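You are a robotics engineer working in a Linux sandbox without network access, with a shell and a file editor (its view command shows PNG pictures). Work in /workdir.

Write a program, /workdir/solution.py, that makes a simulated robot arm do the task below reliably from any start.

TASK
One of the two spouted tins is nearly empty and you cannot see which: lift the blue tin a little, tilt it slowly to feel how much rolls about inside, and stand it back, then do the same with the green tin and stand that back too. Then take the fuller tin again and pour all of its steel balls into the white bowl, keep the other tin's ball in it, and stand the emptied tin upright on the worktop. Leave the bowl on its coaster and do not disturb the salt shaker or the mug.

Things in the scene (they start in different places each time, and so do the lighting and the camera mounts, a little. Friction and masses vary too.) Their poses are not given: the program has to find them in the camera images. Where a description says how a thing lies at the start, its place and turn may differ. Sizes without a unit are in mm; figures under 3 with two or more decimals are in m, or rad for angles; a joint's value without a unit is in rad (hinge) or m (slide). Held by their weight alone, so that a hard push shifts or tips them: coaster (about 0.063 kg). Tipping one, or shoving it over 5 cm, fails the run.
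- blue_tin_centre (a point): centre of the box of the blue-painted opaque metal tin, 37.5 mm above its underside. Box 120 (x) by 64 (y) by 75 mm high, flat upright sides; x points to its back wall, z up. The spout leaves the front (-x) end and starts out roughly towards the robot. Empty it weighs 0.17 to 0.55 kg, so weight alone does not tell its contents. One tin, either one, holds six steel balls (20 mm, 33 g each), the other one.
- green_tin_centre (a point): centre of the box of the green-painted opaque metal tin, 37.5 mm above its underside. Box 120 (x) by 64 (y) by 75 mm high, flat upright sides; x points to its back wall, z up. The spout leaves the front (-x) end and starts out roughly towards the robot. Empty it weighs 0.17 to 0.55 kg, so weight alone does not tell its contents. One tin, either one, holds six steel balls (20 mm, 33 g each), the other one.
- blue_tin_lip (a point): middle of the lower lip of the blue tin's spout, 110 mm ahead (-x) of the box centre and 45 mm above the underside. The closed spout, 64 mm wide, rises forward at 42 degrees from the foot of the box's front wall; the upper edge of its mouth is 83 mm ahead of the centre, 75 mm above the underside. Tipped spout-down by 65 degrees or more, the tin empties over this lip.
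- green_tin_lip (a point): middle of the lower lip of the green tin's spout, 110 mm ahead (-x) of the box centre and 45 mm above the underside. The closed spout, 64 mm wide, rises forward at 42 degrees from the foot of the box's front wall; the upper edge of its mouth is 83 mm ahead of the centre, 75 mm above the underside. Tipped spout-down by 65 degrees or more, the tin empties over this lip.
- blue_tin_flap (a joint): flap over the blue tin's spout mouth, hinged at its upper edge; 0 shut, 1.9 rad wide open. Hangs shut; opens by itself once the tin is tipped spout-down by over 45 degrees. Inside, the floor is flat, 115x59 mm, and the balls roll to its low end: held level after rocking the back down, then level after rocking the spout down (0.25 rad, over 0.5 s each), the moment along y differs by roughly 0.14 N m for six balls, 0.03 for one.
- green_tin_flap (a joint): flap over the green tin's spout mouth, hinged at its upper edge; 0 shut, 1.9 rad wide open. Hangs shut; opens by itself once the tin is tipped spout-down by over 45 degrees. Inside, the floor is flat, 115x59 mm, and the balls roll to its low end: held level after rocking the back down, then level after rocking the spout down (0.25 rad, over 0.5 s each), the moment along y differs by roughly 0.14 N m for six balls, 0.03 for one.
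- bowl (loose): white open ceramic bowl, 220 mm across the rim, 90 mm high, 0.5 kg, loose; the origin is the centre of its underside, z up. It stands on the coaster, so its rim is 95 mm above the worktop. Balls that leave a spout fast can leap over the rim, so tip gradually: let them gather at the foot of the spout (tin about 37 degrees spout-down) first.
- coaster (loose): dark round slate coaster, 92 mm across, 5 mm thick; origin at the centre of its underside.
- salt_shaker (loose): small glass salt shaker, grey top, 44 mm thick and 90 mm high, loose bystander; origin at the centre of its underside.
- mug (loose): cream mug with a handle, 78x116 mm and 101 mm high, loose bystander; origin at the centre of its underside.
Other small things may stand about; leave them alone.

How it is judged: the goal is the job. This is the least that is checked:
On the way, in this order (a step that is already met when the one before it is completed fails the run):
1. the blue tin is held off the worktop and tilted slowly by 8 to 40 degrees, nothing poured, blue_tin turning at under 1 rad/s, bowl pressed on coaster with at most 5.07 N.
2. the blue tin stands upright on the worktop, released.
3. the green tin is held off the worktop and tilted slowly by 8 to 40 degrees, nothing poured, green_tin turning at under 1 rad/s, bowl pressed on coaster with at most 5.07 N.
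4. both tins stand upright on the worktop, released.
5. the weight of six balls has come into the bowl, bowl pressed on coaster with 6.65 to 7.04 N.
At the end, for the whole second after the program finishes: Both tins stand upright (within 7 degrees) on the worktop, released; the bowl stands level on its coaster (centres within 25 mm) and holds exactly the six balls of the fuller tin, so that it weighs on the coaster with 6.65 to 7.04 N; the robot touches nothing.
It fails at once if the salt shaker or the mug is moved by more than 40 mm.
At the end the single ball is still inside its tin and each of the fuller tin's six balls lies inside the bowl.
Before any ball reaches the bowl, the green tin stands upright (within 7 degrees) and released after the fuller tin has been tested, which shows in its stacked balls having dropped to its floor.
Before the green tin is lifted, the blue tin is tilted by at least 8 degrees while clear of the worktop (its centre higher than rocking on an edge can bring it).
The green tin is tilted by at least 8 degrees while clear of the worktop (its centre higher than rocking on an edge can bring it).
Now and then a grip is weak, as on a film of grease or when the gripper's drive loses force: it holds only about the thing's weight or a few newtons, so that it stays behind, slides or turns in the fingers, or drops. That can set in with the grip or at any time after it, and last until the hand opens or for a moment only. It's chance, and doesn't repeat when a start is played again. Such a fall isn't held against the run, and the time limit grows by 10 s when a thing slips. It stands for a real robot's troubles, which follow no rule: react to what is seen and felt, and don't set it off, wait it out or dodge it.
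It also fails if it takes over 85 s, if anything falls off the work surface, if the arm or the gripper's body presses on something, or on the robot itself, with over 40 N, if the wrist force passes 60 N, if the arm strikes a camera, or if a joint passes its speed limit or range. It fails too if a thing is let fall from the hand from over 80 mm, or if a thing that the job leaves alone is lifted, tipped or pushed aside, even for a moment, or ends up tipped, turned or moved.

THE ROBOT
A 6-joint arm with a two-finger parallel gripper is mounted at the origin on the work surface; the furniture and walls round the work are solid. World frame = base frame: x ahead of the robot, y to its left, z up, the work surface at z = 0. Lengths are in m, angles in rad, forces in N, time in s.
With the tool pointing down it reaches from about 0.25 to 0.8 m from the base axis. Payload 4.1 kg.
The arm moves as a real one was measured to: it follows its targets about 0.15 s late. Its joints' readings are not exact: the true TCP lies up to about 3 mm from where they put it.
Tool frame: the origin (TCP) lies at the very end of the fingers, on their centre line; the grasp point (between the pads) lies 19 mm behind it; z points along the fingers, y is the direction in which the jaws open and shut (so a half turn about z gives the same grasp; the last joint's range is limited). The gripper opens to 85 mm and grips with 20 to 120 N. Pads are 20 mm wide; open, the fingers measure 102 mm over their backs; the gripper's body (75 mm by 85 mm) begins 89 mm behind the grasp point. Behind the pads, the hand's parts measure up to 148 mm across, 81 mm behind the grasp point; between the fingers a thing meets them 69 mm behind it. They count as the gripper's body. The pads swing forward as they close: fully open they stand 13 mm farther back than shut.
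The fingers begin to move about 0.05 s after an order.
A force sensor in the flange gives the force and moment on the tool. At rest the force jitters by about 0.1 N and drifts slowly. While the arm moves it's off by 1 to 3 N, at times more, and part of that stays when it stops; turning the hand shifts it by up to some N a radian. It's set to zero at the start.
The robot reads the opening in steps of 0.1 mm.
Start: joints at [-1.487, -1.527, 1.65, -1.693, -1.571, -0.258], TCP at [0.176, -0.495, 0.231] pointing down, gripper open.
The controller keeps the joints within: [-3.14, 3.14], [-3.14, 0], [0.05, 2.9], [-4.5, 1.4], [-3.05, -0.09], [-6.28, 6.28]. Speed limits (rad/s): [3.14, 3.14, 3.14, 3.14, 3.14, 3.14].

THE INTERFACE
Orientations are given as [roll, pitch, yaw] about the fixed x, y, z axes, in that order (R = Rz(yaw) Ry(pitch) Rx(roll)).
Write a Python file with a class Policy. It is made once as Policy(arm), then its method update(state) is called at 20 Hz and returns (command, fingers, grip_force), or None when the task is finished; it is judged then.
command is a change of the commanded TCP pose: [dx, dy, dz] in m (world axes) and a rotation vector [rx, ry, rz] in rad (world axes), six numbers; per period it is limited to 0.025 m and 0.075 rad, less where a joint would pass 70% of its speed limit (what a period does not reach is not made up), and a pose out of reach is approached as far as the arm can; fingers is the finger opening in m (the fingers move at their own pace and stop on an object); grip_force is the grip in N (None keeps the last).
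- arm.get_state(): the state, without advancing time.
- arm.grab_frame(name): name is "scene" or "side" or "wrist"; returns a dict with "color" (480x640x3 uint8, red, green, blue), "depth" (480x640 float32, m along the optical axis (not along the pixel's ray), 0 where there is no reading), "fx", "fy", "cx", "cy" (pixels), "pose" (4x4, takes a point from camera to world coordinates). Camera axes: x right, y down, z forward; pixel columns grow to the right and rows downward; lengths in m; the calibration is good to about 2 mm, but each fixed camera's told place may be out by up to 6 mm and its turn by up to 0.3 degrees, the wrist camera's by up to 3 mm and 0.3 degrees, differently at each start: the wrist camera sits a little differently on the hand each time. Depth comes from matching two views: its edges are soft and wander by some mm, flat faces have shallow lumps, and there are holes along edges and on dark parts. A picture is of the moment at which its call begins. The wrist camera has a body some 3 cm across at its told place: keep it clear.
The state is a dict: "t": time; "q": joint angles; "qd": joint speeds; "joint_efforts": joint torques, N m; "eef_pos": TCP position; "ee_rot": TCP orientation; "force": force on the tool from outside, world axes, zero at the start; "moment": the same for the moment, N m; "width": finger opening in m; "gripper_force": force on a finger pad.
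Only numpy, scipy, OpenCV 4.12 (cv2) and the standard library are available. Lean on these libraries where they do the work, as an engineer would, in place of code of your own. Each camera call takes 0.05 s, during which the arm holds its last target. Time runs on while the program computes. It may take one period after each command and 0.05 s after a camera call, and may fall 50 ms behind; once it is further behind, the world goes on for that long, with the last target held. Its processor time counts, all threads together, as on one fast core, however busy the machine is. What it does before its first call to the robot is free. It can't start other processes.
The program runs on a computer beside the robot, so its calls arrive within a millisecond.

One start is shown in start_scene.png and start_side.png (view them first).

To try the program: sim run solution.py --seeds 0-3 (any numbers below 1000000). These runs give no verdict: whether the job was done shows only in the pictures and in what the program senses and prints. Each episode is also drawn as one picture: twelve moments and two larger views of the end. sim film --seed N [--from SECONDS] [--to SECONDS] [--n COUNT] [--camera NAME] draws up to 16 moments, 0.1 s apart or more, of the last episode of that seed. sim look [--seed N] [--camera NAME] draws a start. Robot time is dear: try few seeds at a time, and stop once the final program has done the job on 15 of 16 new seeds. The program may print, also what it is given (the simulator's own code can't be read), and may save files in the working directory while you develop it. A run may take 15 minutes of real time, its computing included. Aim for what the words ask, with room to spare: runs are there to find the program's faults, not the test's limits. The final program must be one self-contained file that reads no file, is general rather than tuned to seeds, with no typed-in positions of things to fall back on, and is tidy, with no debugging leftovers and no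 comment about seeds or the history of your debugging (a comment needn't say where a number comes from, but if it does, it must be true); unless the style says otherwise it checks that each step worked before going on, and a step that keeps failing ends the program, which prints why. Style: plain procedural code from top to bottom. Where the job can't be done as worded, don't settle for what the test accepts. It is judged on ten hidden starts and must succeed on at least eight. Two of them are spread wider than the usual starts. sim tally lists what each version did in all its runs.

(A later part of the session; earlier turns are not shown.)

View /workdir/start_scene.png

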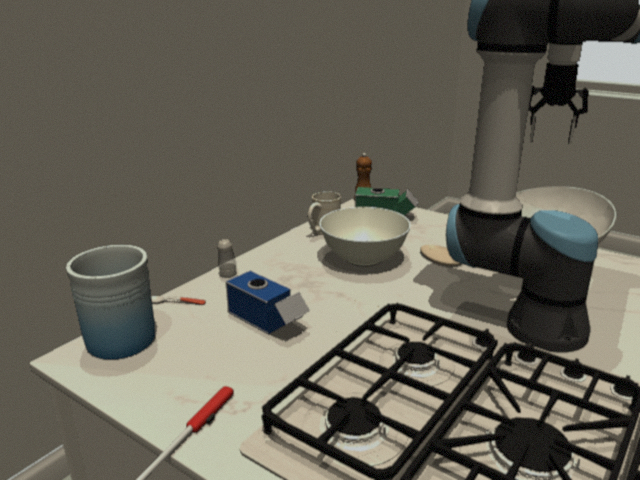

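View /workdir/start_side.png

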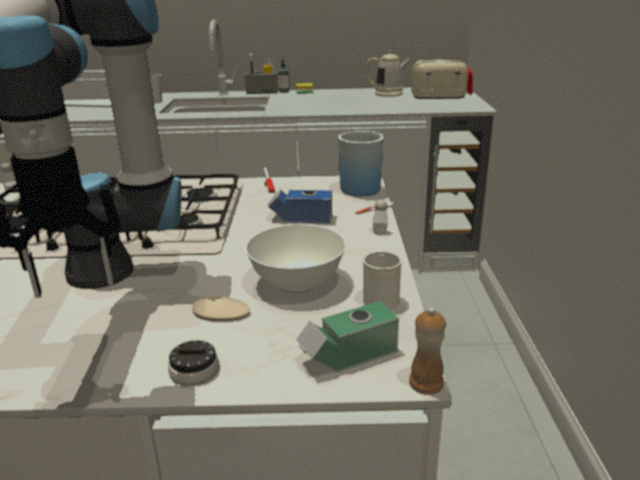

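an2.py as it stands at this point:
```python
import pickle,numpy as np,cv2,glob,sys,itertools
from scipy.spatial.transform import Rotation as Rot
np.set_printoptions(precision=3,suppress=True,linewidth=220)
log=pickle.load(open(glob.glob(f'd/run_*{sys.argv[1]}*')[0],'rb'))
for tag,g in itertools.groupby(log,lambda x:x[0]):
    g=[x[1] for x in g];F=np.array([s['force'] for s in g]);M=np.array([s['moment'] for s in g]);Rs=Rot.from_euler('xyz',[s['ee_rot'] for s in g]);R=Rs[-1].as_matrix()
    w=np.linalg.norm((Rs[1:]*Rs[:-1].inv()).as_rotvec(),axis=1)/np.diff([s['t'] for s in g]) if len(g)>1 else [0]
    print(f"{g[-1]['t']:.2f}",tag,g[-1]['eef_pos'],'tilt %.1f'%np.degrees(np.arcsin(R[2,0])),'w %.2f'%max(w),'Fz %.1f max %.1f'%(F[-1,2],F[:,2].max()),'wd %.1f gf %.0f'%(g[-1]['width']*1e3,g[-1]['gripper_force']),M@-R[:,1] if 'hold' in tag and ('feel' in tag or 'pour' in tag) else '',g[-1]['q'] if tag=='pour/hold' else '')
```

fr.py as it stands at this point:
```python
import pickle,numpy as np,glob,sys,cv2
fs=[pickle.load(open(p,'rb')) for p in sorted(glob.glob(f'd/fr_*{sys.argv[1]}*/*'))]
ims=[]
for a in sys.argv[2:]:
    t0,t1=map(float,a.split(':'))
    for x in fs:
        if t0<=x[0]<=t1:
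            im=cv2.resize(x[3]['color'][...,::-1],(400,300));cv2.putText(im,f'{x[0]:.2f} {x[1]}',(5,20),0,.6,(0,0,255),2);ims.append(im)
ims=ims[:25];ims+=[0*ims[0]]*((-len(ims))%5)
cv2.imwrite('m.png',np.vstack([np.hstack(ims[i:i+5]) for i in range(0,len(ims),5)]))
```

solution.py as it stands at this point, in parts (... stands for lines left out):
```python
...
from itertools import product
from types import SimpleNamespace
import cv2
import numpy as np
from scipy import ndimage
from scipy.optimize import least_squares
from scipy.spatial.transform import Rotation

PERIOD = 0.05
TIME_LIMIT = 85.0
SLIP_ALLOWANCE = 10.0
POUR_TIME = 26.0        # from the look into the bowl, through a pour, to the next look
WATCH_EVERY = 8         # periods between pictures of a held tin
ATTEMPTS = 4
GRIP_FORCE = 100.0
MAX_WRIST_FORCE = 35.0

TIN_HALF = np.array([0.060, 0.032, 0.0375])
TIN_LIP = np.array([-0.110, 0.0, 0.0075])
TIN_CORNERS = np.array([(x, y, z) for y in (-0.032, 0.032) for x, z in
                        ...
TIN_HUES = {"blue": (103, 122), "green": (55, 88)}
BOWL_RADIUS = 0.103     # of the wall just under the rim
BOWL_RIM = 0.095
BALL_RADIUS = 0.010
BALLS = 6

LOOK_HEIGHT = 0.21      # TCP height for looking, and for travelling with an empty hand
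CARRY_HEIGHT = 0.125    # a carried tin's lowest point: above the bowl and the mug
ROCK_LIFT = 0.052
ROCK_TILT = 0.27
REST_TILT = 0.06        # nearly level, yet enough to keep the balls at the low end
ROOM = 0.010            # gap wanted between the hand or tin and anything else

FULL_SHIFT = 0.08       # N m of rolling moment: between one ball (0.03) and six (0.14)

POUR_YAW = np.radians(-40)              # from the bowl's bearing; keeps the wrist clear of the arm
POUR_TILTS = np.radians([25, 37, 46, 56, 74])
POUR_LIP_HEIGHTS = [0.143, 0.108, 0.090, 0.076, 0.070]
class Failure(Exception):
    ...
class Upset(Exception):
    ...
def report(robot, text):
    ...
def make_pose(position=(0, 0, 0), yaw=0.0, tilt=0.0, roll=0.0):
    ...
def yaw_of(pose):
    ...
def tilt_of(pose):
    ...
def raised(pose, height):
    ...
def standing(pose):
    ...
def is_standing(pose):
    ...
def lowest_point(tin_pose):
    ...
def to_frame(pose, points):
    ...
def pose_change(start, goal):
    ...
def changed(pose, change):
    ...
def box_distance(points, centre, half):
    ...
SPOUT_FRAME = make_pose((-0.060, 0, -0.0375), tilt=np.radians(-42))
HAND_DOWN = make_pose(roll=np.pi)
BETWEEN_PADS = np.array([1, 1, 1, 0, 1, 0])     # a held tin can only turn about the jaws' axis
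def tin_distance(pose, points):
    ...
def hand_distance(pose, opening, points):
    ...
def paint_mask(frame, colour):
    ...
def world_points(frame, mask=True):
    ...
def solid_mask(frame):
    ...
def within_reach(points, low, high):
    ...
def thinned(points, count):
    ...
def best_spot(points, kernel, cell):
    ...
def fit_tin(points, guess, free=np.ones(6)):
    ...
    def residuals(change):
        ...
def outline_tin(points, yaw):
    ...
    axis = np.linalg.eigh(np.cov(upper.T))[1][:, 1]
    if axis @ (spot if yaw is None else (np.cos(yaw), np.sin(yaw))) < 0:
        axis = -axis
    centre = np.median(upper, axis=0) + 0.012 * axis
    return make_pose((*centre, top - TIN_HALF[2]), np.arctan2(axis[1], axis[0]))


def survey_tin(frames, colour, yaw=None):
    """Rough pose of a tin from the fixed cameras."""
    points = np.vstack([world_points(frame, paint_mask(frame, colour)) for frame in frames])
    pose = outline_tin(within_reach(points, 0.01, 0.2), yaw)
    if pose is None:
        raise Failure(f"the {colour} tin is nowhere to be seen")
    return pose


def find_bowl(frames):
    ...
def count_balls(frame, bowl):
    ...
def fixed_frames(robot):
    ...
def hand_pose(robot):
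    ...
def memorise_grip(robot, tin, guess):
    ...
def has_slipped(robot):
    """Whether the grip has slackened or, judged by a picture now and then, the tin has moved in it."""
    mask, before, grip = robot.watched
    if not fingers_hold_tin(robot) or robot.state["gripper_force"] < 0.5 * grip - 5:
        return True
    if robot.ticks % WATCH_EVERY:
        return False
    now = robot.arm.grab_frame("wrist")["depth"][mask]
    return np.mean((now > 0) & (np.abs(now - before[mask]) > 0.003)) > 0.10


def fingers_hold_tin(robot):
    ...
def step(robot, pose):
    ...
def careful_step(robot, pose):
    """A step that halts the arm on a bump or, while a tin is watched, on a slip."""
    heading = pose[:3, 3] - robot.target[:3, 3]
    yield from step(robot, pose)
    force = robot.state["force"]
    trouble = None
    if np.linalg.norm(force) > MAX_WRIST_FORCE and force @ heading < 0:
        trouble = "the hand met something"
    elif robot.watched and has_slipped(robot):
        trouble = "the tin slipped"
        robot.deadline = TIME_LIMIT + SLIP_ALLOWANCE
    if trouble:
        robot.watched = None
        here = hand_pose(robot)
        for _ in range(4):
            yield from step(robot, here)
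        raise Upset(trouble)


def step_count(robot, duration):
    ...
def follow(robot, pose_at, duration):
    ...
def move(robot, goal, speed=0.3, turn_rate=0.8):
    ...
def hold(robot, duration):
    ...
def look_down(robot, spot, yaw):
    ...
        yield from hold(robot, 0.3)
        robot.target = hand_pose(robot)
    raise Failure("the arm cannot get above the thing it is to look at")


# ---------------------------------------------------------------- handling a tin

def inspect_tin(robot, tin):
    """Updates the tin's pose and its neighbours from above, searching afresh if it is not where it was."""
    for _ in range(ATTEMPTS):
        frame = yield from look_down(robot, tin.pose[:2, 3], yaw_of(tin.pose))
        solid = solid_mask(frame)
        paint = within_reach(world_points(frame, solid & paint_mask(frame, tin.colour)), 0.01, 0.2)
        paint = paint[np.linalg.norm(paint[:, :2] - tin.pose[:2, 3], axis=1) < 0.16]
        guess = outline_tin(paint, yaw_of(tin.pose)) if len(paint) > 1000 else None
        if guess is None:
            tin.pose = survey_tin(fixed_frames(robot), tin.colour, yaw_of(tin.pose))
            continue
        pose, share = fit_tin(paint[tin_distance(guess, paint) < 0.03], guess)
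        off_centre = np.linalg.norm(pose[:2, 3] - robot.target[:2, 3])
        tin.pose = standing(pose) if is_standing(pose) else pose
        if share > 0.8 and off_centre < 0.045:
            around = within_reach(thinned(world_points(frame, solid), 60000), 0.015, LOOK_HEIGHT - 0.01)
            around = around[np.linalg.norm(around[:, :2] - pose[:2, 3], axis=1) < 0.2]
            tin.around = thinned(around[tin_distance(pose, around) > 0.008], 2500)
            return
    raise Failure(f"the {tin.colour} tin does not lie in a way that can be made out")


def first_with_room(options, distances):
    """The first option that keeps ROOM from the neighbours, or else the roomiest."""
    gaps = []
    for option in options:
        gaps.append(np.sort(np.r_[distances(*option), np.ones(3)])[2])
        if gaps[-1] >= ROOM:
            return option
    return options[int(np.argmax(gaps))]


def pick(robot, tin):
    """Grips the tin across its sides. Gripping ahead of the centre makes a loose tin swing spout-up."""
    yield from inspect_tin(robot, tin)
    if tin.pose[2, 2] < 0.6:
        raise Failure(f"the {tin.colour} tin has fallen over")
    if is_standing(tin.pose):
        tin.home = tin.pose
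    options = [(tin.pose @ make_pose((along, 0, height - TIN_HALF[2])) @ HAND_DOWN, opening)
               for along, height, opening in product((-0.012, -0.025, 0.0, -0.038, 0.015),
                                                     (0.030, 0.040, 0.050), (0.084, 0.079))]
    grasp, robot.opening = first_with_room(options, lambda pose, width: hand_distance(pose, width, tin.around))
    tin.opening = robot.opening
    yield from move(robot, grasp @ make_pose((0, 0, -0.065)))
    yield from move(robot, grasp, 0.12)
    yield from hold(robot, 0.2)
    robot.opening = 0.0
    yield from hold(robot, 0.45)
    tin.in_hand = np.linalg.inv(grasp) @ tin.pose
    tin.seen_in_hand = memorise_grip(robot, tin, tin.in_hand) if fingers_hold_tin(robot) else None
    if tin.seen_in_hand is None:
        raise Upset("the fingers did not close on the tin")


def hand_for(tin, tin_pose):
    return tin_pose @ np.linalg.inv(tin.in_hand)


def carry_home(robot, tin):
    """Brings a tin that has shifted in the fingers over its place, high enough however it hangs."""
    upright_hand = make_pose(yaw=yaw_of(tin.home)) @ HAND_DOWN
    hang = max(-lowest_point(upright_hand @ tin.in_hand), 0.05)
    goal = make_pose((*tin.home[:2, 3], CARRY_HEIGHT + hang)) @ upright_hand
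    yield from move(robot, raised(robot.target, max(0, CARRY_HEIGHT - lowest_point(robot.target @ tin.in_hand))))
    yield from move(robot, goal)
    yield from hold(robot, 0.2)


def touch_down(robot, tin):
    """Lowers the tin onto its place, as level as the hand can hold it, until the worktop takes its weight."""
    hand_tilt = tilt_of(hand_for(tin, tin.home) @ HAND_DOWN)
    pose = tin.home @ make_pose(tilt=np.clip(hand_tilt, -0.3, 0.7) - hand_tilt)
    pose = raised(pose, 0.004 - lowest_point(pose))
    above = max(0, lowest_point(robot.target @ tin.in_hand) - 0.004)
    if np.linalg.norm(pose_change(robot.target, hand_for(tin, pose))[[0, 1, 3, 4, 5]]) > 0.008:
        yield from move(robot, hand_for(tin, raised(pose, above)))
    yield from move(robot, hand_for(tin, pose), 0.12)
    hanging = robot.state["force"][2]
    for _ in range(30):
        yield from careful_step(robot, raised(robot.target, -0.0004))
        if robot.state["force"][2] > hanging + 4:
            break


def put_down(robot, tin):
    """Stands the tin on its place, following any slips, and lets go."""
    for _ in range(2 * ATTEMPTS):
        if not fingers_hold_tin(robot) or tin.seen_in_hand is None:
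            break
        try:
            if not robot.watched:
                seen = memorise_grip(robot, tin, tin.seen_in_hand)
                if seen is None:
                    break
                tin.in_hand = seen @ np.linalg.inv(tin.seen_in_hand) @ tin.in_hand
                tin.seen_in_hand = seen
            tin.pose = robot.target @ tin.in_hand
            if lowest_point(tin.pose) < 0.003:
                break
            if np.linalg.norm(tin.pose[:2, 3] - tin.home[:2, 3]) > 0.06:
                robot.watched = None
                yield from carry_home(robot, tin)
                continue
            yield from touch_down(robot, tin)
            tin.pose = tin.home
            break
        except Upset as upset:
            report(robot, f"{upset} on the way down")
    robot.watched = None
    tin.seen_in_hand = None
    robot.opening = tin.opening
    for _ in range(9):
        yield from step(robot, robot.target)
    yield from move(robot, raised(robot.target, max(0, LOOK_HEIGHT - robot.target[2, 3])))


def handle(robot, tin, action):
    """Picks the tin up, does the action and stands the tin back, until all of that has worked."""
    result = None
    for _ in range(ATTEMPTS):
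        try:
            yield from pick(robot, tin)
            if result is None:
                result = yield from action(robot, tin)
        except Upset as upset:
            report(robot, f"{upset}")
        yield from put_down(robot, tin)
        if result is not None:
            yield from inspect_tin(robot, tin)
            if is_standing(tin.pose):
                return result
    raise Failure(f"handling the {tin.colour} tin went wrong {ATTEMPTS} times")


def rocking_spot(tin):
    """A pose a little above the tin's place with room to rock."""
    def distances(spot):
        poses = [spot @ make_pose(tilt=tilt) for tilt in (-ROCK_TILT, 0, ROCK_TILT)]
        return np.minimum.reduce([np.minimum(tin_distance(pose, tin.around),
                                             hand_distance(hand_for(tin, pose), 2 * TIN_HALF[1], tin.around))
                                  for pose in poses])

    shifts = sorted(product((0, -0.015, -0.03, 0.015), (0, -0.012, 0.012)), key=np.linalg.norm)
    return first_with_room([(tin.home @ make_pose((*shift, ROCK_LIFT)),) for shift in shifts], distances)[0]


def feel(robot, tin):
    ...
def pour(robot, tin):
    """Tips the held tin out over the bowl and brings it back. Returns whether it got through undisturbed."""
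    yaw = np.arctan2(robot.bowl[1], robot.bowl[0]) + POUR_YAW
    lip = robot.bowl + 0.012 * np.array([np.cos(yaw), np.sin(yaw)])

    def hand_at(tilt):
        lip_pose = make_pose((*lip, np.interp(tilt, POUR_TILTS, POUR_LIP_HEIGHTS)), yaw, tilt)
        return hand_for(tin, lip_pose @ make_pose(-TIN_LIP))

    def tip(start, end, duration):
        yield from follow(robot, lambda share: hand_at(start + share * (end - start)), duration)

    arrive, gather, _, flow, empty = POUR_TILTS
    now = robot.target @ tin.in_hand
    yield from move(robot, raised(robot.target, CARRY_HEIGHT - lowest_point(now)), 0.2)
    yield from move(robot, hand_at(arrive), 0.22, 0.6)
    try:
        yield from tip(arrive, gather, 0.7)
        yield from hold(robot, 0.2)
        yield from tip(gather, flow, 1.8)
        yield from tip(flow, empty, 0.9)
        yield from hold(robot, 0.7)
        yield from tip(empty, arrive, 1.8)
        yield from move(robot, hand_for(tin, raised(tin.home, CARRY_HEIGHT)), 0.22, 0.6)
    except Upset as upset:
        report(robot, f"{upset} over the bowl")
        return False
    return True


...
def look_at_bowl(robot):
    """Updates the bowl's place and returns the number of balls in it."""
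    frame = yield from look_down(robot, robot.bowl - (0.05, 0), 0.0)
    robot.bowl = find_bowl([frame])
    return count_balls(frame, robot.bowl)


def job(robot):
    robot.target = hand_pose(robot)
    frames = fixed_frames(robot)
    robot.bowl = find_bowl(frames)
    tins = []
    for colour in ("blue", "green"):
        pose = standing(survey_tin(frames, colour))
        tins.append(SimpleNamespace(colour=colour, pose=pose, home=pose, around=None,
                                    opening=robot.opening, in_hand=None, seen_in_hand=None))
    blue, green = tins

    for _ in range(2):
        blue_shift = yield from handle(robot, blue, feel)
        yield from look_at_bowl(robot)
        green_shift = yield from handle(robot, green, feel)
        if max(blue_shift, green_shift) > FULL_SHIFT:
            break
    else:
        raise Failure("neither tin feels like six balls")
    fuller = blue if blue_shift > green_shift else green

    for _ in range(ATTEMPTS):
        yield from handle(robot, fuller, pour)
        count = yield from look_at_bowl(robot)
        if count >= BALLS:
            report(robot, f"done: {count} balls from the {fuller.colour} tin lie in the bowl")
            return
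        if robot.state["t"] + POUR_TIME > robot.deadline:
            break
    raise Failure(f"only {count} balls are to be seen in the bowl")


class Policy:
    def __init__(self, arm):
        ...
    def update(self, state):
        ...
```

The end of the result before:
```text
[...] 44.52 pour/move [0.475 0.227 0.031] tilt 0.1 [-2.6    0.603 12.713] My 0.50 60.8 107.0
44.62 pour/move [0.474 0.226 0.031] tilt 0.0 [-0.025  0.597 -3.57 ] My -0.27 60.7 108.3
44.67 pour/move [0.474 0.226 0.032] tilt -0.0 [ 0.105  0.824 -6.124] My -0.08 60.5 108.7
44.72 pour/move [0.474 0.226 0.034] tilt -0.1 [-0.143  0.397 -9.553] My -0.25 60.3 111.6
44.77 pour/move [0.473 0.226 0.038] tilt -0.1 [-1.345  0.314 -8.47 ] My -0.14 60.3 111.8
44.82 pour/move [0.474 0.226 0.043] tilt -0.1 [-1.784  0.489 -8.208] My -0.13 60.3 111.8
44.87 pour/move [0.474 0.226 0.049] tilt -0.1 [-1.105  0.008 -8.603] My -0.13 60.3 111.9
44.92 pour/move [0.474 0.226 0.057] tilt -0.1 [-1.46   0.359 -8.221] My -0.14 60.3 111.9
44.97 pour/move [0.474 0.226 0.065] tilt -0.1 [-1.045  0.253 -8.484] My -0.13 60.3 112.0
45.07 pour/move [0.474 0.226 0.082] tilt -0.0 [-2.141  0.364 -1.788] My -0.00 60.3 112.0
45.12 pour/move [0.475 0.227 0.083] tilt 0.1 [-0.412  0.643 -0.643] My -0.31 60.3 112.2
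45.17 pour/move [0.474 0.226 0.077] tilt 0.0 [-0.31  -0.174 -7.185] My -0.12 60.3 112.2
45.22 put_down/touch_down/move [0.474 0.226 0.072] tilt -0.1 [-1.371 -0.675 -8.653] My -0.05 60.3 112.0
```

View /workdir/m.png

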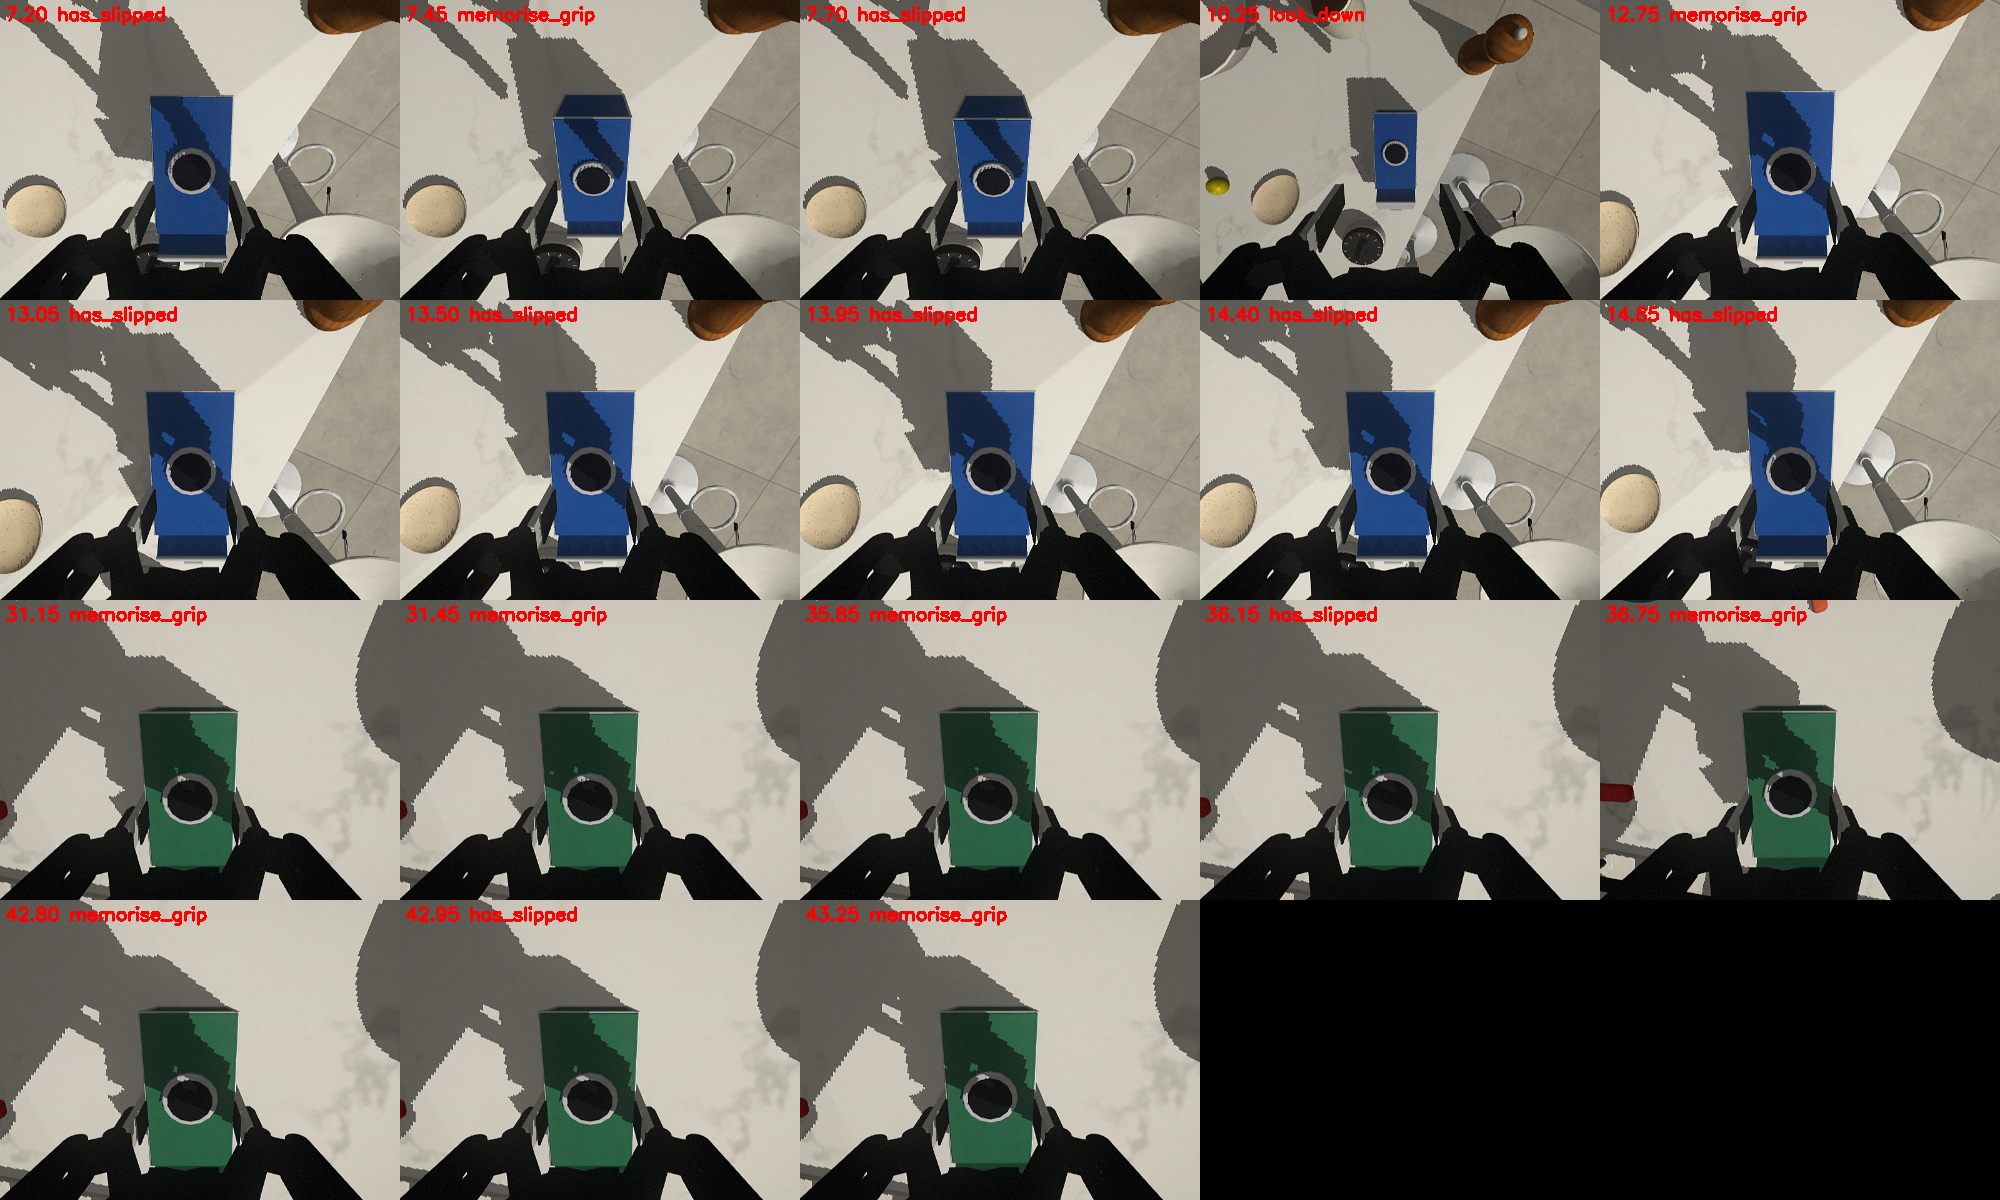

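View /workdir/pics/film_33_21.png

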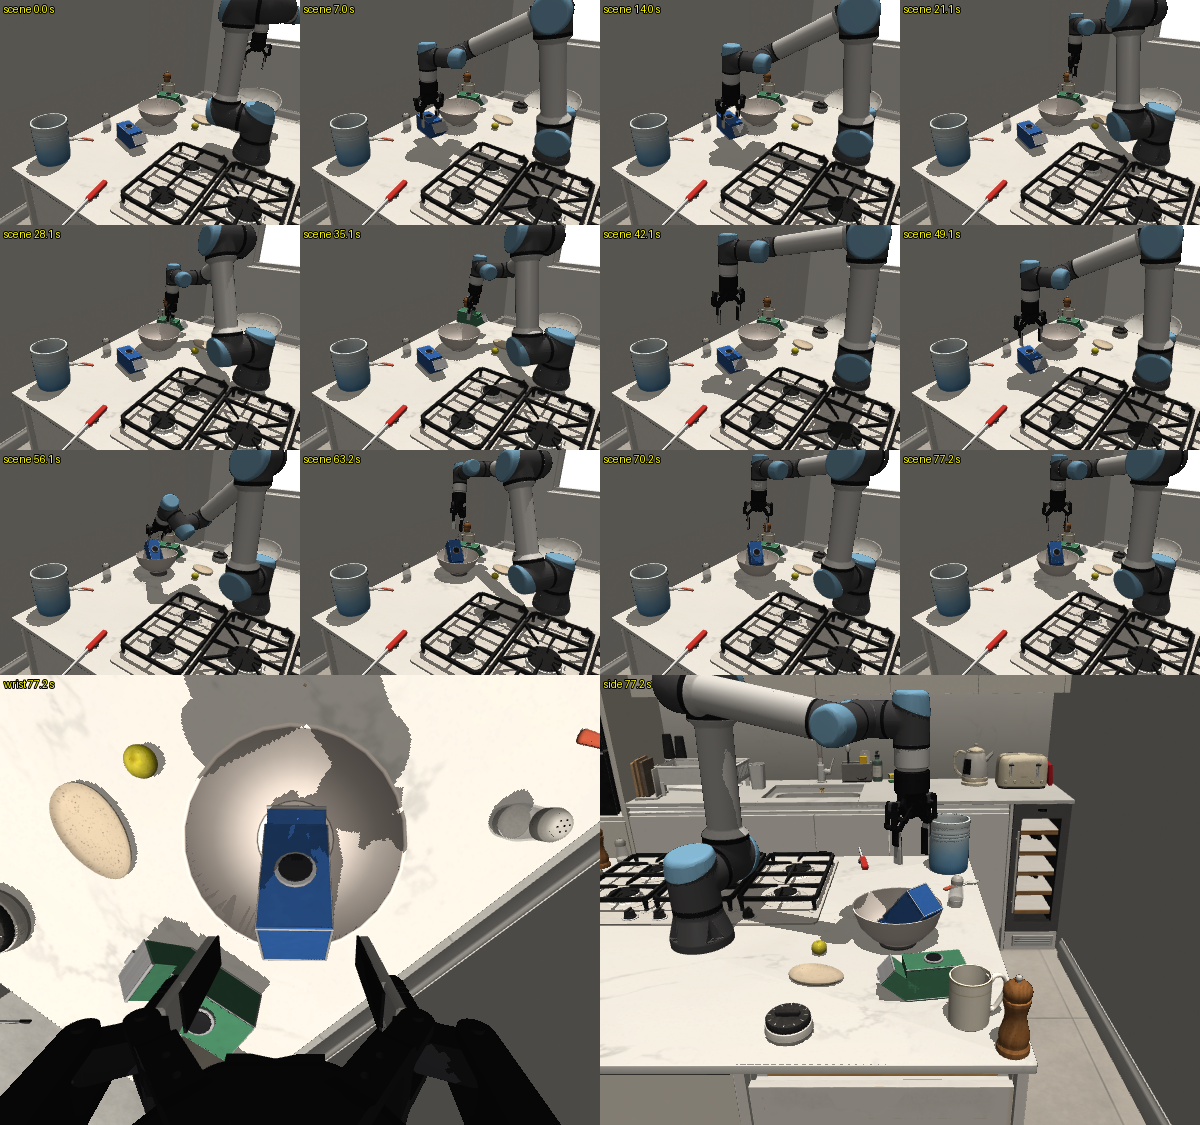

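```bash
cd /workdir; python3 an2.py 1747 | awk '$1>55'; python3 fr.py 1747 55:80; cat > t3.py <<'E'
from solution import *
import pickle,glob,time
np.set_printoptions(precision=3,suppress=True)
fs=[pickle.load(open(p,'rb')) for p in sorted(glob.glob('d/fr_*1747/*'))]
for t,who,n,f,st in fs:
  if t>56 and who=='look_down':
    P=within_reach(world_points(f,solid_mask(f)&paint_mask(f,'blue')),.01,.2)
    g=outline_tin(P,-.7);print(t,len(P),st['eef_pos'],st['ee_rot'][2])
    if g is None: continue
    for tilt in (0,.7,-.7,1.4,-1.4):
        s=make_pose(P.mean(0)-[0,0,.025],yaw_of(g),tilt);T,sh=fit_tin(P,s)
        print('   ',tilt,round(yaw_of(g),2),T[:3,3],'%.2f %.2f'%(yaw_of(T),tilt_of(T)),round(T[2,1],2),round(sh,2),np.abs(tin_distance(T,P)).mean().round(5))
E
python3 t3.py
```

View /workdir/m.png

```text
55.87 pour/tip [ 0.556 -0.078  0.15 ] tilt 44.8 w 0.27 Fz 0.7 max 1.4 wd 63.8 gf 0  
57.97 put_down/carry_home/move [0.488 0.208 0.175] tilt 1.9 w 0.81 Fz 0.0 max 1.9 wd 0.0 gf 0  
58.17 put_down/carry_home/hold [0.485 0.22  0.175] tilt 0.2 w 0.20 Fz 0.2 max 0.4 wd 0.0 gf 0  
58.62 put_down [0.484 0.221 0.175] tilt -0.0 w 0.02 Fz 0.7 max 0.7 wd 51.0 gf 0  
59.17 put_down/move [0.484 0.221 0.202] tilt 0.0 w 0.00 Fz -0.4 max 0.4 wd 84.0 gf 0  
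60.47 inspect_tin/look_down/move [ 0.534 -0.035  0.21 ] tilt -0.0 w 0.39 Fz 0.4 max 1.5 wd 84.0 gf 0  
60.77 inspect_tin/look_down/hold [ 0.537 -0.05   0.21 ] tilt -0.0 w 0.10 Fz 0.1 max 0.2 wd 84.0 gf 0  
61.37 pick/inspect_tin/look_down/move [ 0.556 -0.066  0.21 ] tilt 0.0 w 0.23 Fz 0.4 max 0.7 wd 84.0 gf 0  
61.67 pick/inspect_tin/look_down/hold [ 0.562 -0.07   0.21 ] tilt -0.0 w 0.11 Fz -0.0 max 0.2 wd 84.0 gf 0  
65.27 pick/move [ 0.517 -0.104  0.115] tilt -1.1 w 0.95 Fz 1.4 max 2.9 wd 84.0 gf 0  
65.92 pick/hold [ 0.514 -0.102  0.11 ] tilt -1.1 w 0.02 Fz -1.2 max 2.4 wd 33.1 gf 1  
66.37 put_down [ 0.514 -0.102  0.111] tilt -1.1 w 0.01 Fz 1.8 max 2.2 wd 69.0 gf 0  
67.17 put_down/move [ 0.514 -0.102  0.197] tilt -1.1 w 0.01 Fz 1.7 max 2.6 wd 84.0 gf 0  
68.37 inspect_tin/look_down/move [ 0.527 -0.082  0.21 ] tilt -0.1 w 0.91 Fz 0.3 max 1.9 wd 84.0 gf 0  
68.67 inspect_tin/look_down/hold [ 0.528 -0.081  0.21 ] tilt -0.0 w 0.26 Fz 0.1 max 0.1 wd 84.0 gf 0  
70.67 inspect_tin/look_down/move [ 0.511 -0.026  0.21 ] tilt -0.0 w 1.11 Fz 0.1 max 1.3 wd 84.0 gf 0  
70.97 inspect_tin/look_down/hold [ 0.51  -0.024  0.21 ] tilt 0.0 w 0.22 Fz 0.3 max 0.3 wd 84.0 gf 0  
73.02 inspect_tin/look_down/move [ 0.533 -0.028  0.21 ] tilt -0.0 w 1.12 Fz 0.0 max 0.7 wd 84.0 gf 0  
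73.32 inspect_tin/look_down/hold [ 0.533 -0.028  0.21 ] tilt -0.0 w 0.22 Fz -0.1 max 0.0 wd 84.0 gf 0  
75.37 inspect_tin/look_down/move [ 0.519 -0.036  0.21 ] tilt -0.0 w 1.11 Fz -0.1 max 0.8 wd 84.0 gf 0  
75.67 inspect_tin/look_down/hold [ 0.518 -0.036  0.21 ] tilt -0.0 w 0.22 Fz 0.1 max 0.3 wd 84.0 gf 0  
75.72  [ 0.518 -0.036  0.21 ] tilt -0.0 w 0.00 Fz 0.1 max 0.1 wd 84.0 gf 0  
60.8167 8446 [ 0.537 -0.05   0.21 ] -0.7324440000674579
    0 -1.44 [ 0.559 -0.035  0.111] -2.06 -0.09 -0.7 0.9 0.00547
    0.7 -1.44 [ 0.538 -0.051  0.087] -0.69 0.83 -0.01 0.99 0.0038
    -0.7 -1.44 [ 0.559 -0.035  0.111] -2.06 -0.09 -0.7 0.9 0.00547
    1.4 -1.44 [ 0.531 -0.052  0.093] -1.98 1.41 -0.69 0.9 0.00472
    -1.4 -1.44 [ 0.498 -0.051  0.071] -2.01 -1.27 -0.75 0.57 0.00757
61.7167 6892 [ 0.562 -0.07   0.21 ] -0.6429120007281
    0 -2.25 [ 0.564 -0.035  0.107] -2.25 0.03 -0.69 0.97 0.0011
    0.7 -2.25 [ 0.564 -0.035  0.107] -2.25 0.03 -0.69 0.97 0.00111
    -0.7 -2.25 [ 0.564 -0.035  0.107] -2.25 0.03 -0.69 0.97 0.0011
    1.4 -2.25 [ 0.529 -0.055  0.092] -2.25 1.60 -0.69 0.97 0.00075
    -1.4 -2.25 [ 0.513 -0.061  0.093] -2.32 -0.97 -0.77 0.57 0.00544
68.7167 9848 [ 0.528 -0.081  0.21 ] 0.8901719527623162
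    0 -1.01 [ 0.515 -0.028  0.109] -0.74 -0.05 0.02 0.34 0.00695
    0.7 -1.01 [ 0.52  -0.032  0.087] -0.75 0.84 -0.0 1.0 0.00044
    -0.7 -1.01 [ 0.542 -0.054  0.09 ] -0.76 -0.67 -0.01 0.77 0.00658
    1.4 -1.01 [ 0.52  -0.032  0.087] -0.75 0.84 -0.0 1.0 0.00044
    -1.4 -1.01 [ 0.503 -0.016  0.065] -0.77 -2.14 -0.01 0.46 0.00492
71.0167 10219 [ 0.51  -0.024  0.21 ] 2.388456000016303
    0 0.66 [ 0.519 -0.023  0.093] 0.78 1.54 0.67 0.91 0.0023
    0.7 0.66 [ 0.519 -0.023  0.093] 0.78 1.54 0.67 0.91 0.0023
    -0.7 0.66 [ 0.507 -0.017  0.079] 0.82 -1.42 0.67 0.82 0.0035
    1.4 0.66 [ 0.518 -0.033  0.087] -0.75 0.84 -0.0 1.0 0.00051
    -1.4 0.66 [ 0.507 -0.016  0.079] 0.82 -1.42 0.67 0.82 0.0035
73.3667 9834 [ 0.533 -0.028  0.21 ] -2.3451333071664875
    0 -0.59 [ 0.518 -0.035  0.088] -0.74 0.84 -0.01 1.0 0.00044
    0.7 -0.59 [ 0.518 -0.035  0.088] -0.74 0.84 -0.01 1.0 0.00045
    -0.7 -0.59 [ 0.518 -0.035  0.088] -0.74 0.84 -0.01 1.0 0.00045
    1.4 -0.59 [ 0.518 -0.035  0.088] -0.74 0.84 -0.01 1.0 0.00045
    -1.4 -0.59 [ 0.501 -0.019  0.066] -0.72 -2.15 0.0 0.5 0.00474
75.7167 10609 [ 0.518 -0.036  0.21 ] 2.4063479999096717
    0 0.55 [ 0.519 -0.022  0.093] 0.78 1.54 0.67 0.9 0.0023
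    0.7 0.55 [ 0.519 -0.022  0.093] 0.78 1.54 0.67 0.9 0.00231
    -0.7 0.55 [ 0.507 -0.017  0.079] 0.82 -1.47 0.67 0.83 0.00351
    1.4 0.55 [ 0.519 -0.022  0.093] 0.78 1.54 0.67 0.9 0.0023
    -1.4 0.55 [ 0.507 -0.017  0.079] 0.82 -1.47 0.67 0.83 0.00351
```

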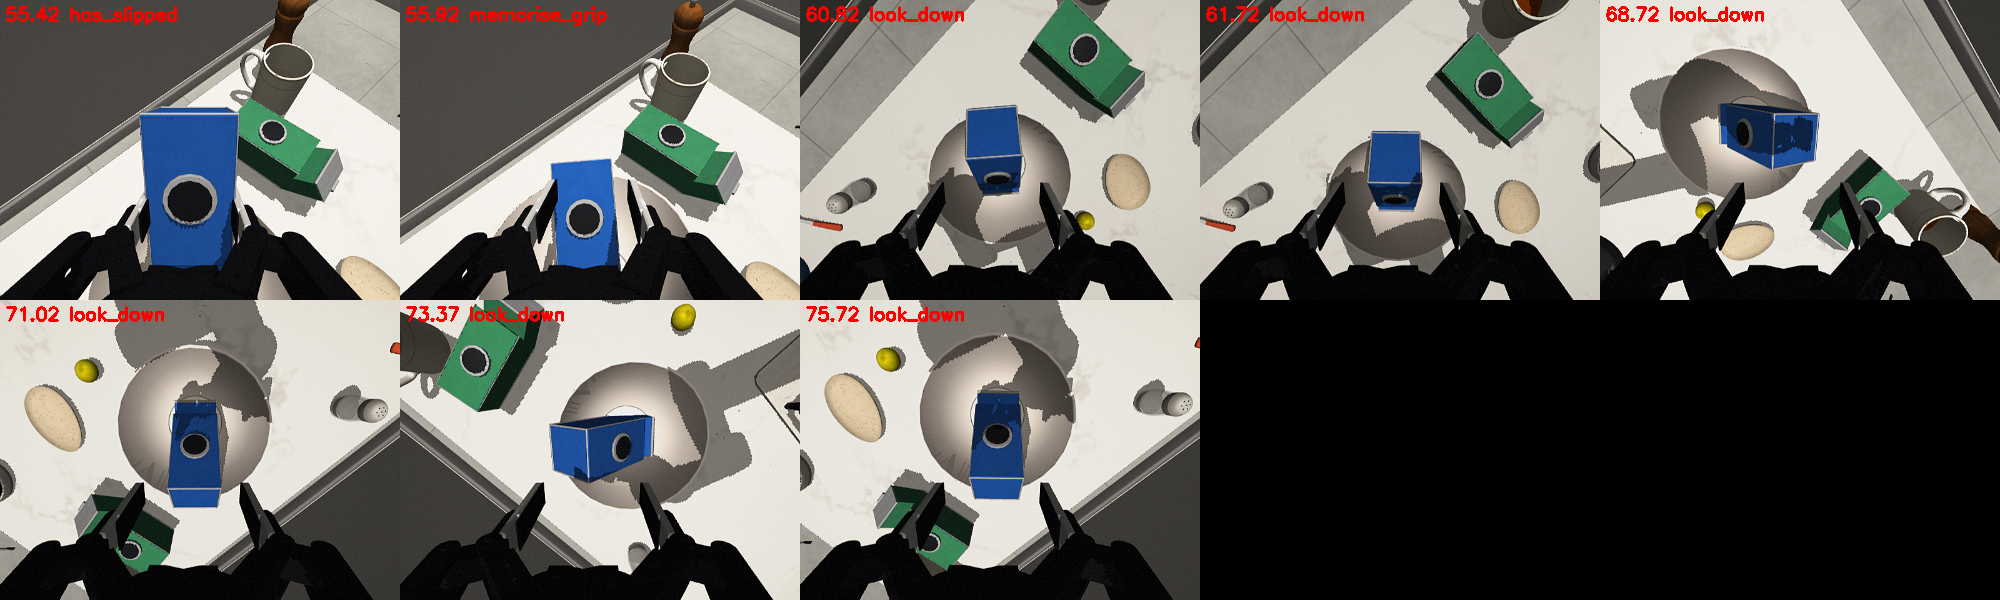

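```bash
cd /workdir; python3 - <<'E'
s=open('solution.py').read()
def rep(a,b):
    global s
    assert a in s,a
    s=s.replace(a,b)
def block(a,b,new):
    global s
    i=s.index(a);j=s.index(b,i);s=s[:i]+new+s[j:]
rep("ATTEMPTS = 4","ATTEMPTS = 6")
rep("ROOM = 0.010 ","HAND_TILTS = (-0.3, 0.85)       # how far the hand may lean near the worktop\nROOM = 0.010 ")
block("def survey_tin","def survey_tin",'''def recognise_tin(points, last_pose):
    """The pose that best explains a close view of a tin, and the share of points that fit it."""
    guess = outline_tin(points, yaw_of(last_pose))
    points = points[np.linalg.norm(points[:, :2] - guess[:2, 3], axis=1) < 0.12]
    fits = [fit_tin(points[tin_distance(guess, points) < 0.04], guess)]
    if not is_standing(fits[0][0]):
        middle = np.median(points, axis=0) - (0, 0, 0.025)
        fits += [fit_tin(points, make_pose(middle, yaw_of(last_pose), tilt)) for tilt in (0, 0.8, -0.8, -1.5)]
        fits = [(pose, np.mean(np.abs(tin_distance(pose, points)) < 0.004)) for pose, _ in fits]
    return max(fits, key=lambda fit: fit[1] - 0.2 * abs(fit[0][2, 1]) - 0.02 * abs(tilt_of(fit[0])))


''')
block("        here = hand_pose(robot)\n","        raise Upset(trouble)",'''        if heading[2] < 0 or np.linalg.norm(force) > MAX_WRIST_FORCE:
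            here = hand_pose(robot)     # the arm lags, so its target lies beyond the trouble
            yield from step(robot, here)
            yield from step(robot, here)
        for _ in range(3):
            yield from step(robot, robot.target)
''')
block("def inspect_tin","def first_with_room",'''def viewpoint(pose):
    """Where the hand goes to see a tin's top face."""
    return pose[:2, 3] + 0.08 * pose[:2, 2]


def inspect_tin(robot, tin):
    """Updates the tin's pose and its neighbours from above, searching afresh if it is not where it was."""
    for _ in range(ATTEMPTS):
        frame = yield from look_down(robot, viewpoint(tin.pose), yaw_of(tin.pose))
        solid = solid_mask(frame)
        paint = within_reach(world_points(frame, solid & paint_mask(frame, tin.colour)), 0.01, 0.2)
        paint = paint[np.linalg.norm(paint[:, :2] - tin.pose[:2, 3], axis=1) < 0.16]
        pose, share = recognise_tin(paint, tin.pose) if len(paint) > 1000 else (None, 0)
        if share < 0.7:
            tin.pose = survey_tin(fixed_frames(robot), tin.colour, yaw_of(tin.pose))
            continue
        if abs(pose[2, 1]) > 0.7:
            raise Failure(f"the {tin.colour} tin has fallen on its side")
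        tin.pose = standing(pose) if is_standing(pose) else pose
        if np.linalg.norm(viewpoint(pose) - robot.target[:2, 3]) < 0.045:
            around = within_reach(thinned(world_points(frame, solid), 60000), 0.015, LOOK_HEIGHT - 0.01)
            around = around[np.linalg.norm(around[:, :2] - pose[:2, 3], axis=1) < 0.2]
            tin.around = thinned(around[tin_distance(pose, around) > 0.008], 2500)
            return
    raise Failure(f"the {tin.colour} tin does not lie in a way that can be made out")


''')
block("    if tin.pose[2, 2] < 0.6:","    grasp, robot.opening",'''    if is_standing(tin.pose):
        tin.home = tin.pose
    askew = np.clip(tilt_of(tin.pose), *HAND_TILTS) - tilt_of(tin.pose)
    top = (TIN_CORNERS @ make_pose(tilt=-askew)[2, :3]).max()
    options = [(tin.pose @ make_pose(tilt=askew) @ make_pose((along, 0, top - depth)) @ HAND_DOWN, opening)
               for along, depth, opening in product((-0.018, -0.030, -0.005, -0.042, 0.012),
                                                    (0.045, 0.035, 0.025), (0.084, 0.079))]
''')
rep('''        raise Upset("the fingers did not close on the tin")
''','''        raise Upset("the fingers did not close on the tin")
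    if robot.state["gripper_force"] < 0.6 * GRIP_FORCE:
        raise Upset("the grip is weak")
    return abs(askew) < 0.2
''')
rep('''"""Grips the tin across its sides. Gripping ahead of the centre makes a loose tin swing spout-up."""''','''"""Grips the tin across its sides; returns whether the hand is square to it.

    The grip lies ahead of the centre, so that a tin that comes loose does not swing spout-down.
    """''')
block("def carry_home","def touch_down",'''def carry_home(robot, tin):
    """Moves a tin that has shifted in the fingers up, or if it is high enough, over its place."""
    height = lowest_point(robot.target @ tin.in_hand)
    if height < CARRY_HEIGHT - 0.015:
        yield from move(robot, raised(robot.target, CARRY_HEIGHT - height))
    else:
        upright_hand = make_pose(yaw=yaw_of(tin.home)) @ HAND_DOWN
        hang = max(-lowest_point(upright_hand @ tin.in_hand), 0.05)
        yield from move(robot, make_pose((*tin.home[:2, 3], CARRY_HEIGHT + hang)) @ upright_hand)
    yield from hold(robot, 0.15)


''')
rep("np.clip(hand_tilt, -0.3, 0.7)","np.clip(hand_tilt, *HAND_TILTS)")
block("def put_down","def rocking_spot",'''def update_in_hand(robot, tin):
    """Measures how far the tin has moved in the fingers since it was last seen."""
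    seen = memorise_grip(robot, tin, tin.seen_in_hand)
    if seen is not None:
        tin.in_hand = seen @ np.linalg.inv(tin.seen_in_hand) @ tin.in_hand
        tin.seen_in_hand = seen


def put_down(robot, tin):
    """Stands the tin on its place, following any slips, lets go and rises."""
    if tin.seen_in_hand is not None:
        tin.pose = robot.target @ tin.in_hand
    for _ in range(3 * ATTEMPTS):
        if tin.seen_in_hand is None or not fingers_hold_tin(robot):
            break
        if not robot.watched:
            update_in_hand(robot, tin)
        tin.pose = robot.target @ tin.in_hand
        if lowest_point(tin.pose) < 0.003:
            break
        try:
            if np.linalg.norm(robot.target[:2, 3] - tin.home[:2, 3]) > 0.07:
                robot.watched = None
                yield from carry_home(robot, tin)
            else:
                yield from touch_down(robot, tin)
                tin.pose = tin.home
                break
        except Upset as upset:
            report(robot, f"{upset} on the way down")
    else:
        raise Failure(f"the {tin.colour} tin cannot be put down")
    robot.watched = None
    tin.seen_in_hand = None
    robot.opening = tin.opening
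    for _ in range(9):
        yield from step(robot, robot.target)
    yield from move(robot, raised(robot.target, max(0, LOOK_HEIGHT - robot.target[2, 3])))


def handle(robot, tin, action):
    """Picks the tin up, does the action and sees to it that the tin stands again.

    Returns the action's result, or None if it was cut short.
    """
    result = None
    for _ in range(ATTEMPTS):
        try:
            square = yield from pick(robot, tin)
            if square and result is None:
                result = yield from action(robot, tin)
        except Upset as upset:
            report(robot, upset)
        yield from put_down(robot, tin)
        yield from inspect_tin(robot, tin)
        if is_standing(tin.pose):
            return result
    raise Failure(f"the {tin.colour} tin will not stand upright")


''')
rep('''. Returns whether it got through undisturbed."""''','''."""''')
block("    try:\n        yield from tip(arrive","    return True",'''    tin.tipped = True
    yield from tip(arrive, gather, 0.7)
    yield from hold(robot, 0.2)
    yield from tip(gather, flow, 1.8)
    yield from tip(flow, empty, 0.9)
    yield from hold(robot, 0.7)
    yield from tip(empty, arrive, 1.8)
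    yield from move(robot, hand_for(tin, raised(tin.home, CARRY_HEIGHT)), 0.22, 0.6)
''')
rep("def job(robot):",'''def test_tin(robot, tin):
    for _ in range(ATTEMPTS):
        shift = yield from handle(robot, tin, feel)
        if shift is not None:
            return shift
    raise Failure(f"the {tin.colour} tin cannot be held long enough to feel its contents")


def empty_tin(robot, tin):
    """Pours until all the balls are seen in the bowl."""
    count = 0
    for _ in range(ATTEMPTS):
        yield from handle(robot, tin, pour)
        if tin.tipped:
            count = yield from look_at_bowl(robot)
        if count >= BALLS:
            report(robot, f"done: {count} balls from the {tin.colour} tin lie in the bowl")
            return
        if robot.state["t"] + POUR_TIME > robot.deadline:
            break
    raise Failure(f"only {count} balls are to be seen in the bowl")


def job(robot):''')
rep("handle(robot, blue, feel)","test_tin(robot, blue)");rep("handle(robot, green, feel)","test_tin(robot, green)")
block("    fuller = blue if","class Policy","    yield from empty_tin(robot, blue if blue_shift > green_shift else green)\n\n\n")
rep("home=pose, around=None,","home=pose, around=None, tipped=False,")
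# the deadline only guards a repeat of a pour that ran to its end
rep('''        yield from handle(robot, tin, pour)
''','''        finished = yield from handle(robot, tin, pour)
''')
rep('if robot.state["t"] + POUR_TIME','if finished and robot.state["t"] + POUR_TIME')
open('solution.py','w').write(s)
E
cat > t3.py <<'E'
from solution import *
import pickle,glob,time
np.set_printoptions(precision=3,suppress=True)
fs=[pickle.load(open(p,'rb')) for p in sorted(glob.glob('d/fr_*1747/*'))]
for t,who,n,f,st in fs:
  if t>56 and who=='look_down':
    P=within_reach(world_points(f,solid_mask(f)&paint_mask(f,'blue')),.01,.2);t0=time.time()
    T,sh=recognise_tin(P,make_pose(yaw=-.73));print(T[:3,3],'%.2f %.2f'%(yaw_of(T),tilt_of(T)),round(T[2,1],2),round(sh,2),time.time()-t0)
E
python3 t3.py
cat > fault.py <<'E'

_Q=Policy
class Policy(_Q):
    def update(s,st):
        if not hasattr(s,'ft'): s.ft=None;s.over=False;s.since=None;s.zero=0
        active=s.ft is not None and not s.over
        real=st
        if FAKE and s.ft is not None and st['t']<getattr(s,'tend',1e9)+0.3 and 0.055<st['width']<0.066 and st['gripper_force']>0:
            st=dict(st,gripper_force=109.)
        r=_Q.update(s,st)
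        if r is None: return r
        tag=s.log[-1][0]
        if s.since is None and tag.startswith(TAG): s.since=st['t']
        if s.ft is None and s.since is not None and st['t']>=s.since+DELAY: s.ft=st['t'];print('FAULT at',st['t']);active=True
        if active:
            s.zero=s.zero+1 if real['gripper_force']<.05 else 0
            if r[1]>0.07 or st['t']>s.ft+DUR or s.zero>2: s.over=True;s.tend=st['t'];print('fault over',st['t']);return r
            return r[0],FW,r[2]
        return r
E
mk(){ (cat solution.py wrap.py; echo "TAG,DELAY,DUR,FW,FAKE='$2',$3,$4,$5,$6"; cat fault.py) > f_$1.py; }
rm -rf d/fr_* d/run_*
mk A pour/tip 1.5 99 0.0640 1; mk B pour/tip 1.5 99 0.0637 1; mk C pour/move 1.3 99 0.06382 1; mk D pour/tip 2.8 0.15 0.0639 1
time (sim run f_A.py --seeds 21 > oA & sim run f_B.py --seeds 22 > oB & sim run f_C.py --seeds 23 > oC & sim run f_D.py --seeds 24 > oD & wait); cat oA oB oC oD
```

```text
[ 0.537 -0.052  0.087] -0.65 0.83 -0.01 1.0 0.22046232223510742
[ 0.562 -0.07   0.089] -0.65 -0.74 -0.0 0.98 0.2517082691192627
[ 0.52  -0.032  0.087] -0.75 0.84 -0.0 1.0 0.2412097454071045
[ 0.518 -0.033  0.087] -0.75 0.84 -0.0 1.0 0.19409394264221191
[ 0.518 -0.035  0.088] -0.74 0.84 -0.01 1.0 0.23732614517211914
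[ 0.518 -0.033  0.087] -0.75 0.84 -0.0 1.0 0.25726866722106934
seed 21: ran (57.76 s, 0.41 s of it while the program computed)
  peaks (forces smoothed over 0.04 s; joint_speed as a share of its limit): {'wrist_N': 19.31, 'joint_speed': 0.48}
  printed:
    13.8 s: the blue tin's contents shift by 0.160 N m
    31.2 s: the green tin's contents shift by 0.071 N m
    56.1 s: done: 6 balls from the blue tin lie in the bowl
    log 486_-16_1928
    frames 85 real 69 155
seed 21 drawn, picture: /workdir/pics/film_35_21.png
1 run
seed 22: ran (55.63 s, 0.33 s of it while the program computed)
  peaks (forces smoothed over 0.04 s; joint_speed as a share of its limit): {'wrist_N': 15.45, 'joint_speed': 0.47}
  printed:
    12.8 s: the blue tin's contents shift by 0.018 N m
    30.5 s: the green tin's contents shift by 0.105 N m
    54.1 s: done: 6 balls from the green tin lie in the bowl
    log 508_-41_1926
    frames 88 real 100 178
seed 22 drawn, picture: /workdir/pics/film_34_22.png
1 run
seed 23: ran (55.44 s, 0.34 s of it while the program computed)
  peaks (forces smoothed over 0.04 s; joint_speed as a share of its limit): {'wrist_N': 16.39, 'joint_speed': 0.46}
  printed:
    14.1 s: the blue tin's contents shift by 0.039 N m
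    31.8 s: the green tin's contents shift by 0.113 N m
    53.9 s: done: 6 balls from the green tin lie in the bowl
    log 535_-73_1936
    frames 84 real 82 162
seed 23 drawn, picture: /workdir/pics/film_37_23.png
1 run
seed 24: ran (63.87 s, 0.17 s of it while the program computed)
  peaks (forces smoothed over 0.04 s; joint_speed as a share of its limit): {'wrist_N': 16.49, 'joint_speed': 0.46}
  printed:
    5.1 s: the tin slipped
    18.9 s: the blue tin's contents shift by 0.180 N m
    36.5 s: the green tin's contents shift by 0.054 N m
    62.4 s: done: 6 balls from the blue tin lie in the bowl
    log 534_101_1932
    frames 91 real 98 201
seed 24 drawn, picture: /workdir/pics/film_36_24.png
1 run

real	3m36.935s
user	0m0.168s
sys	0m0.044s
```

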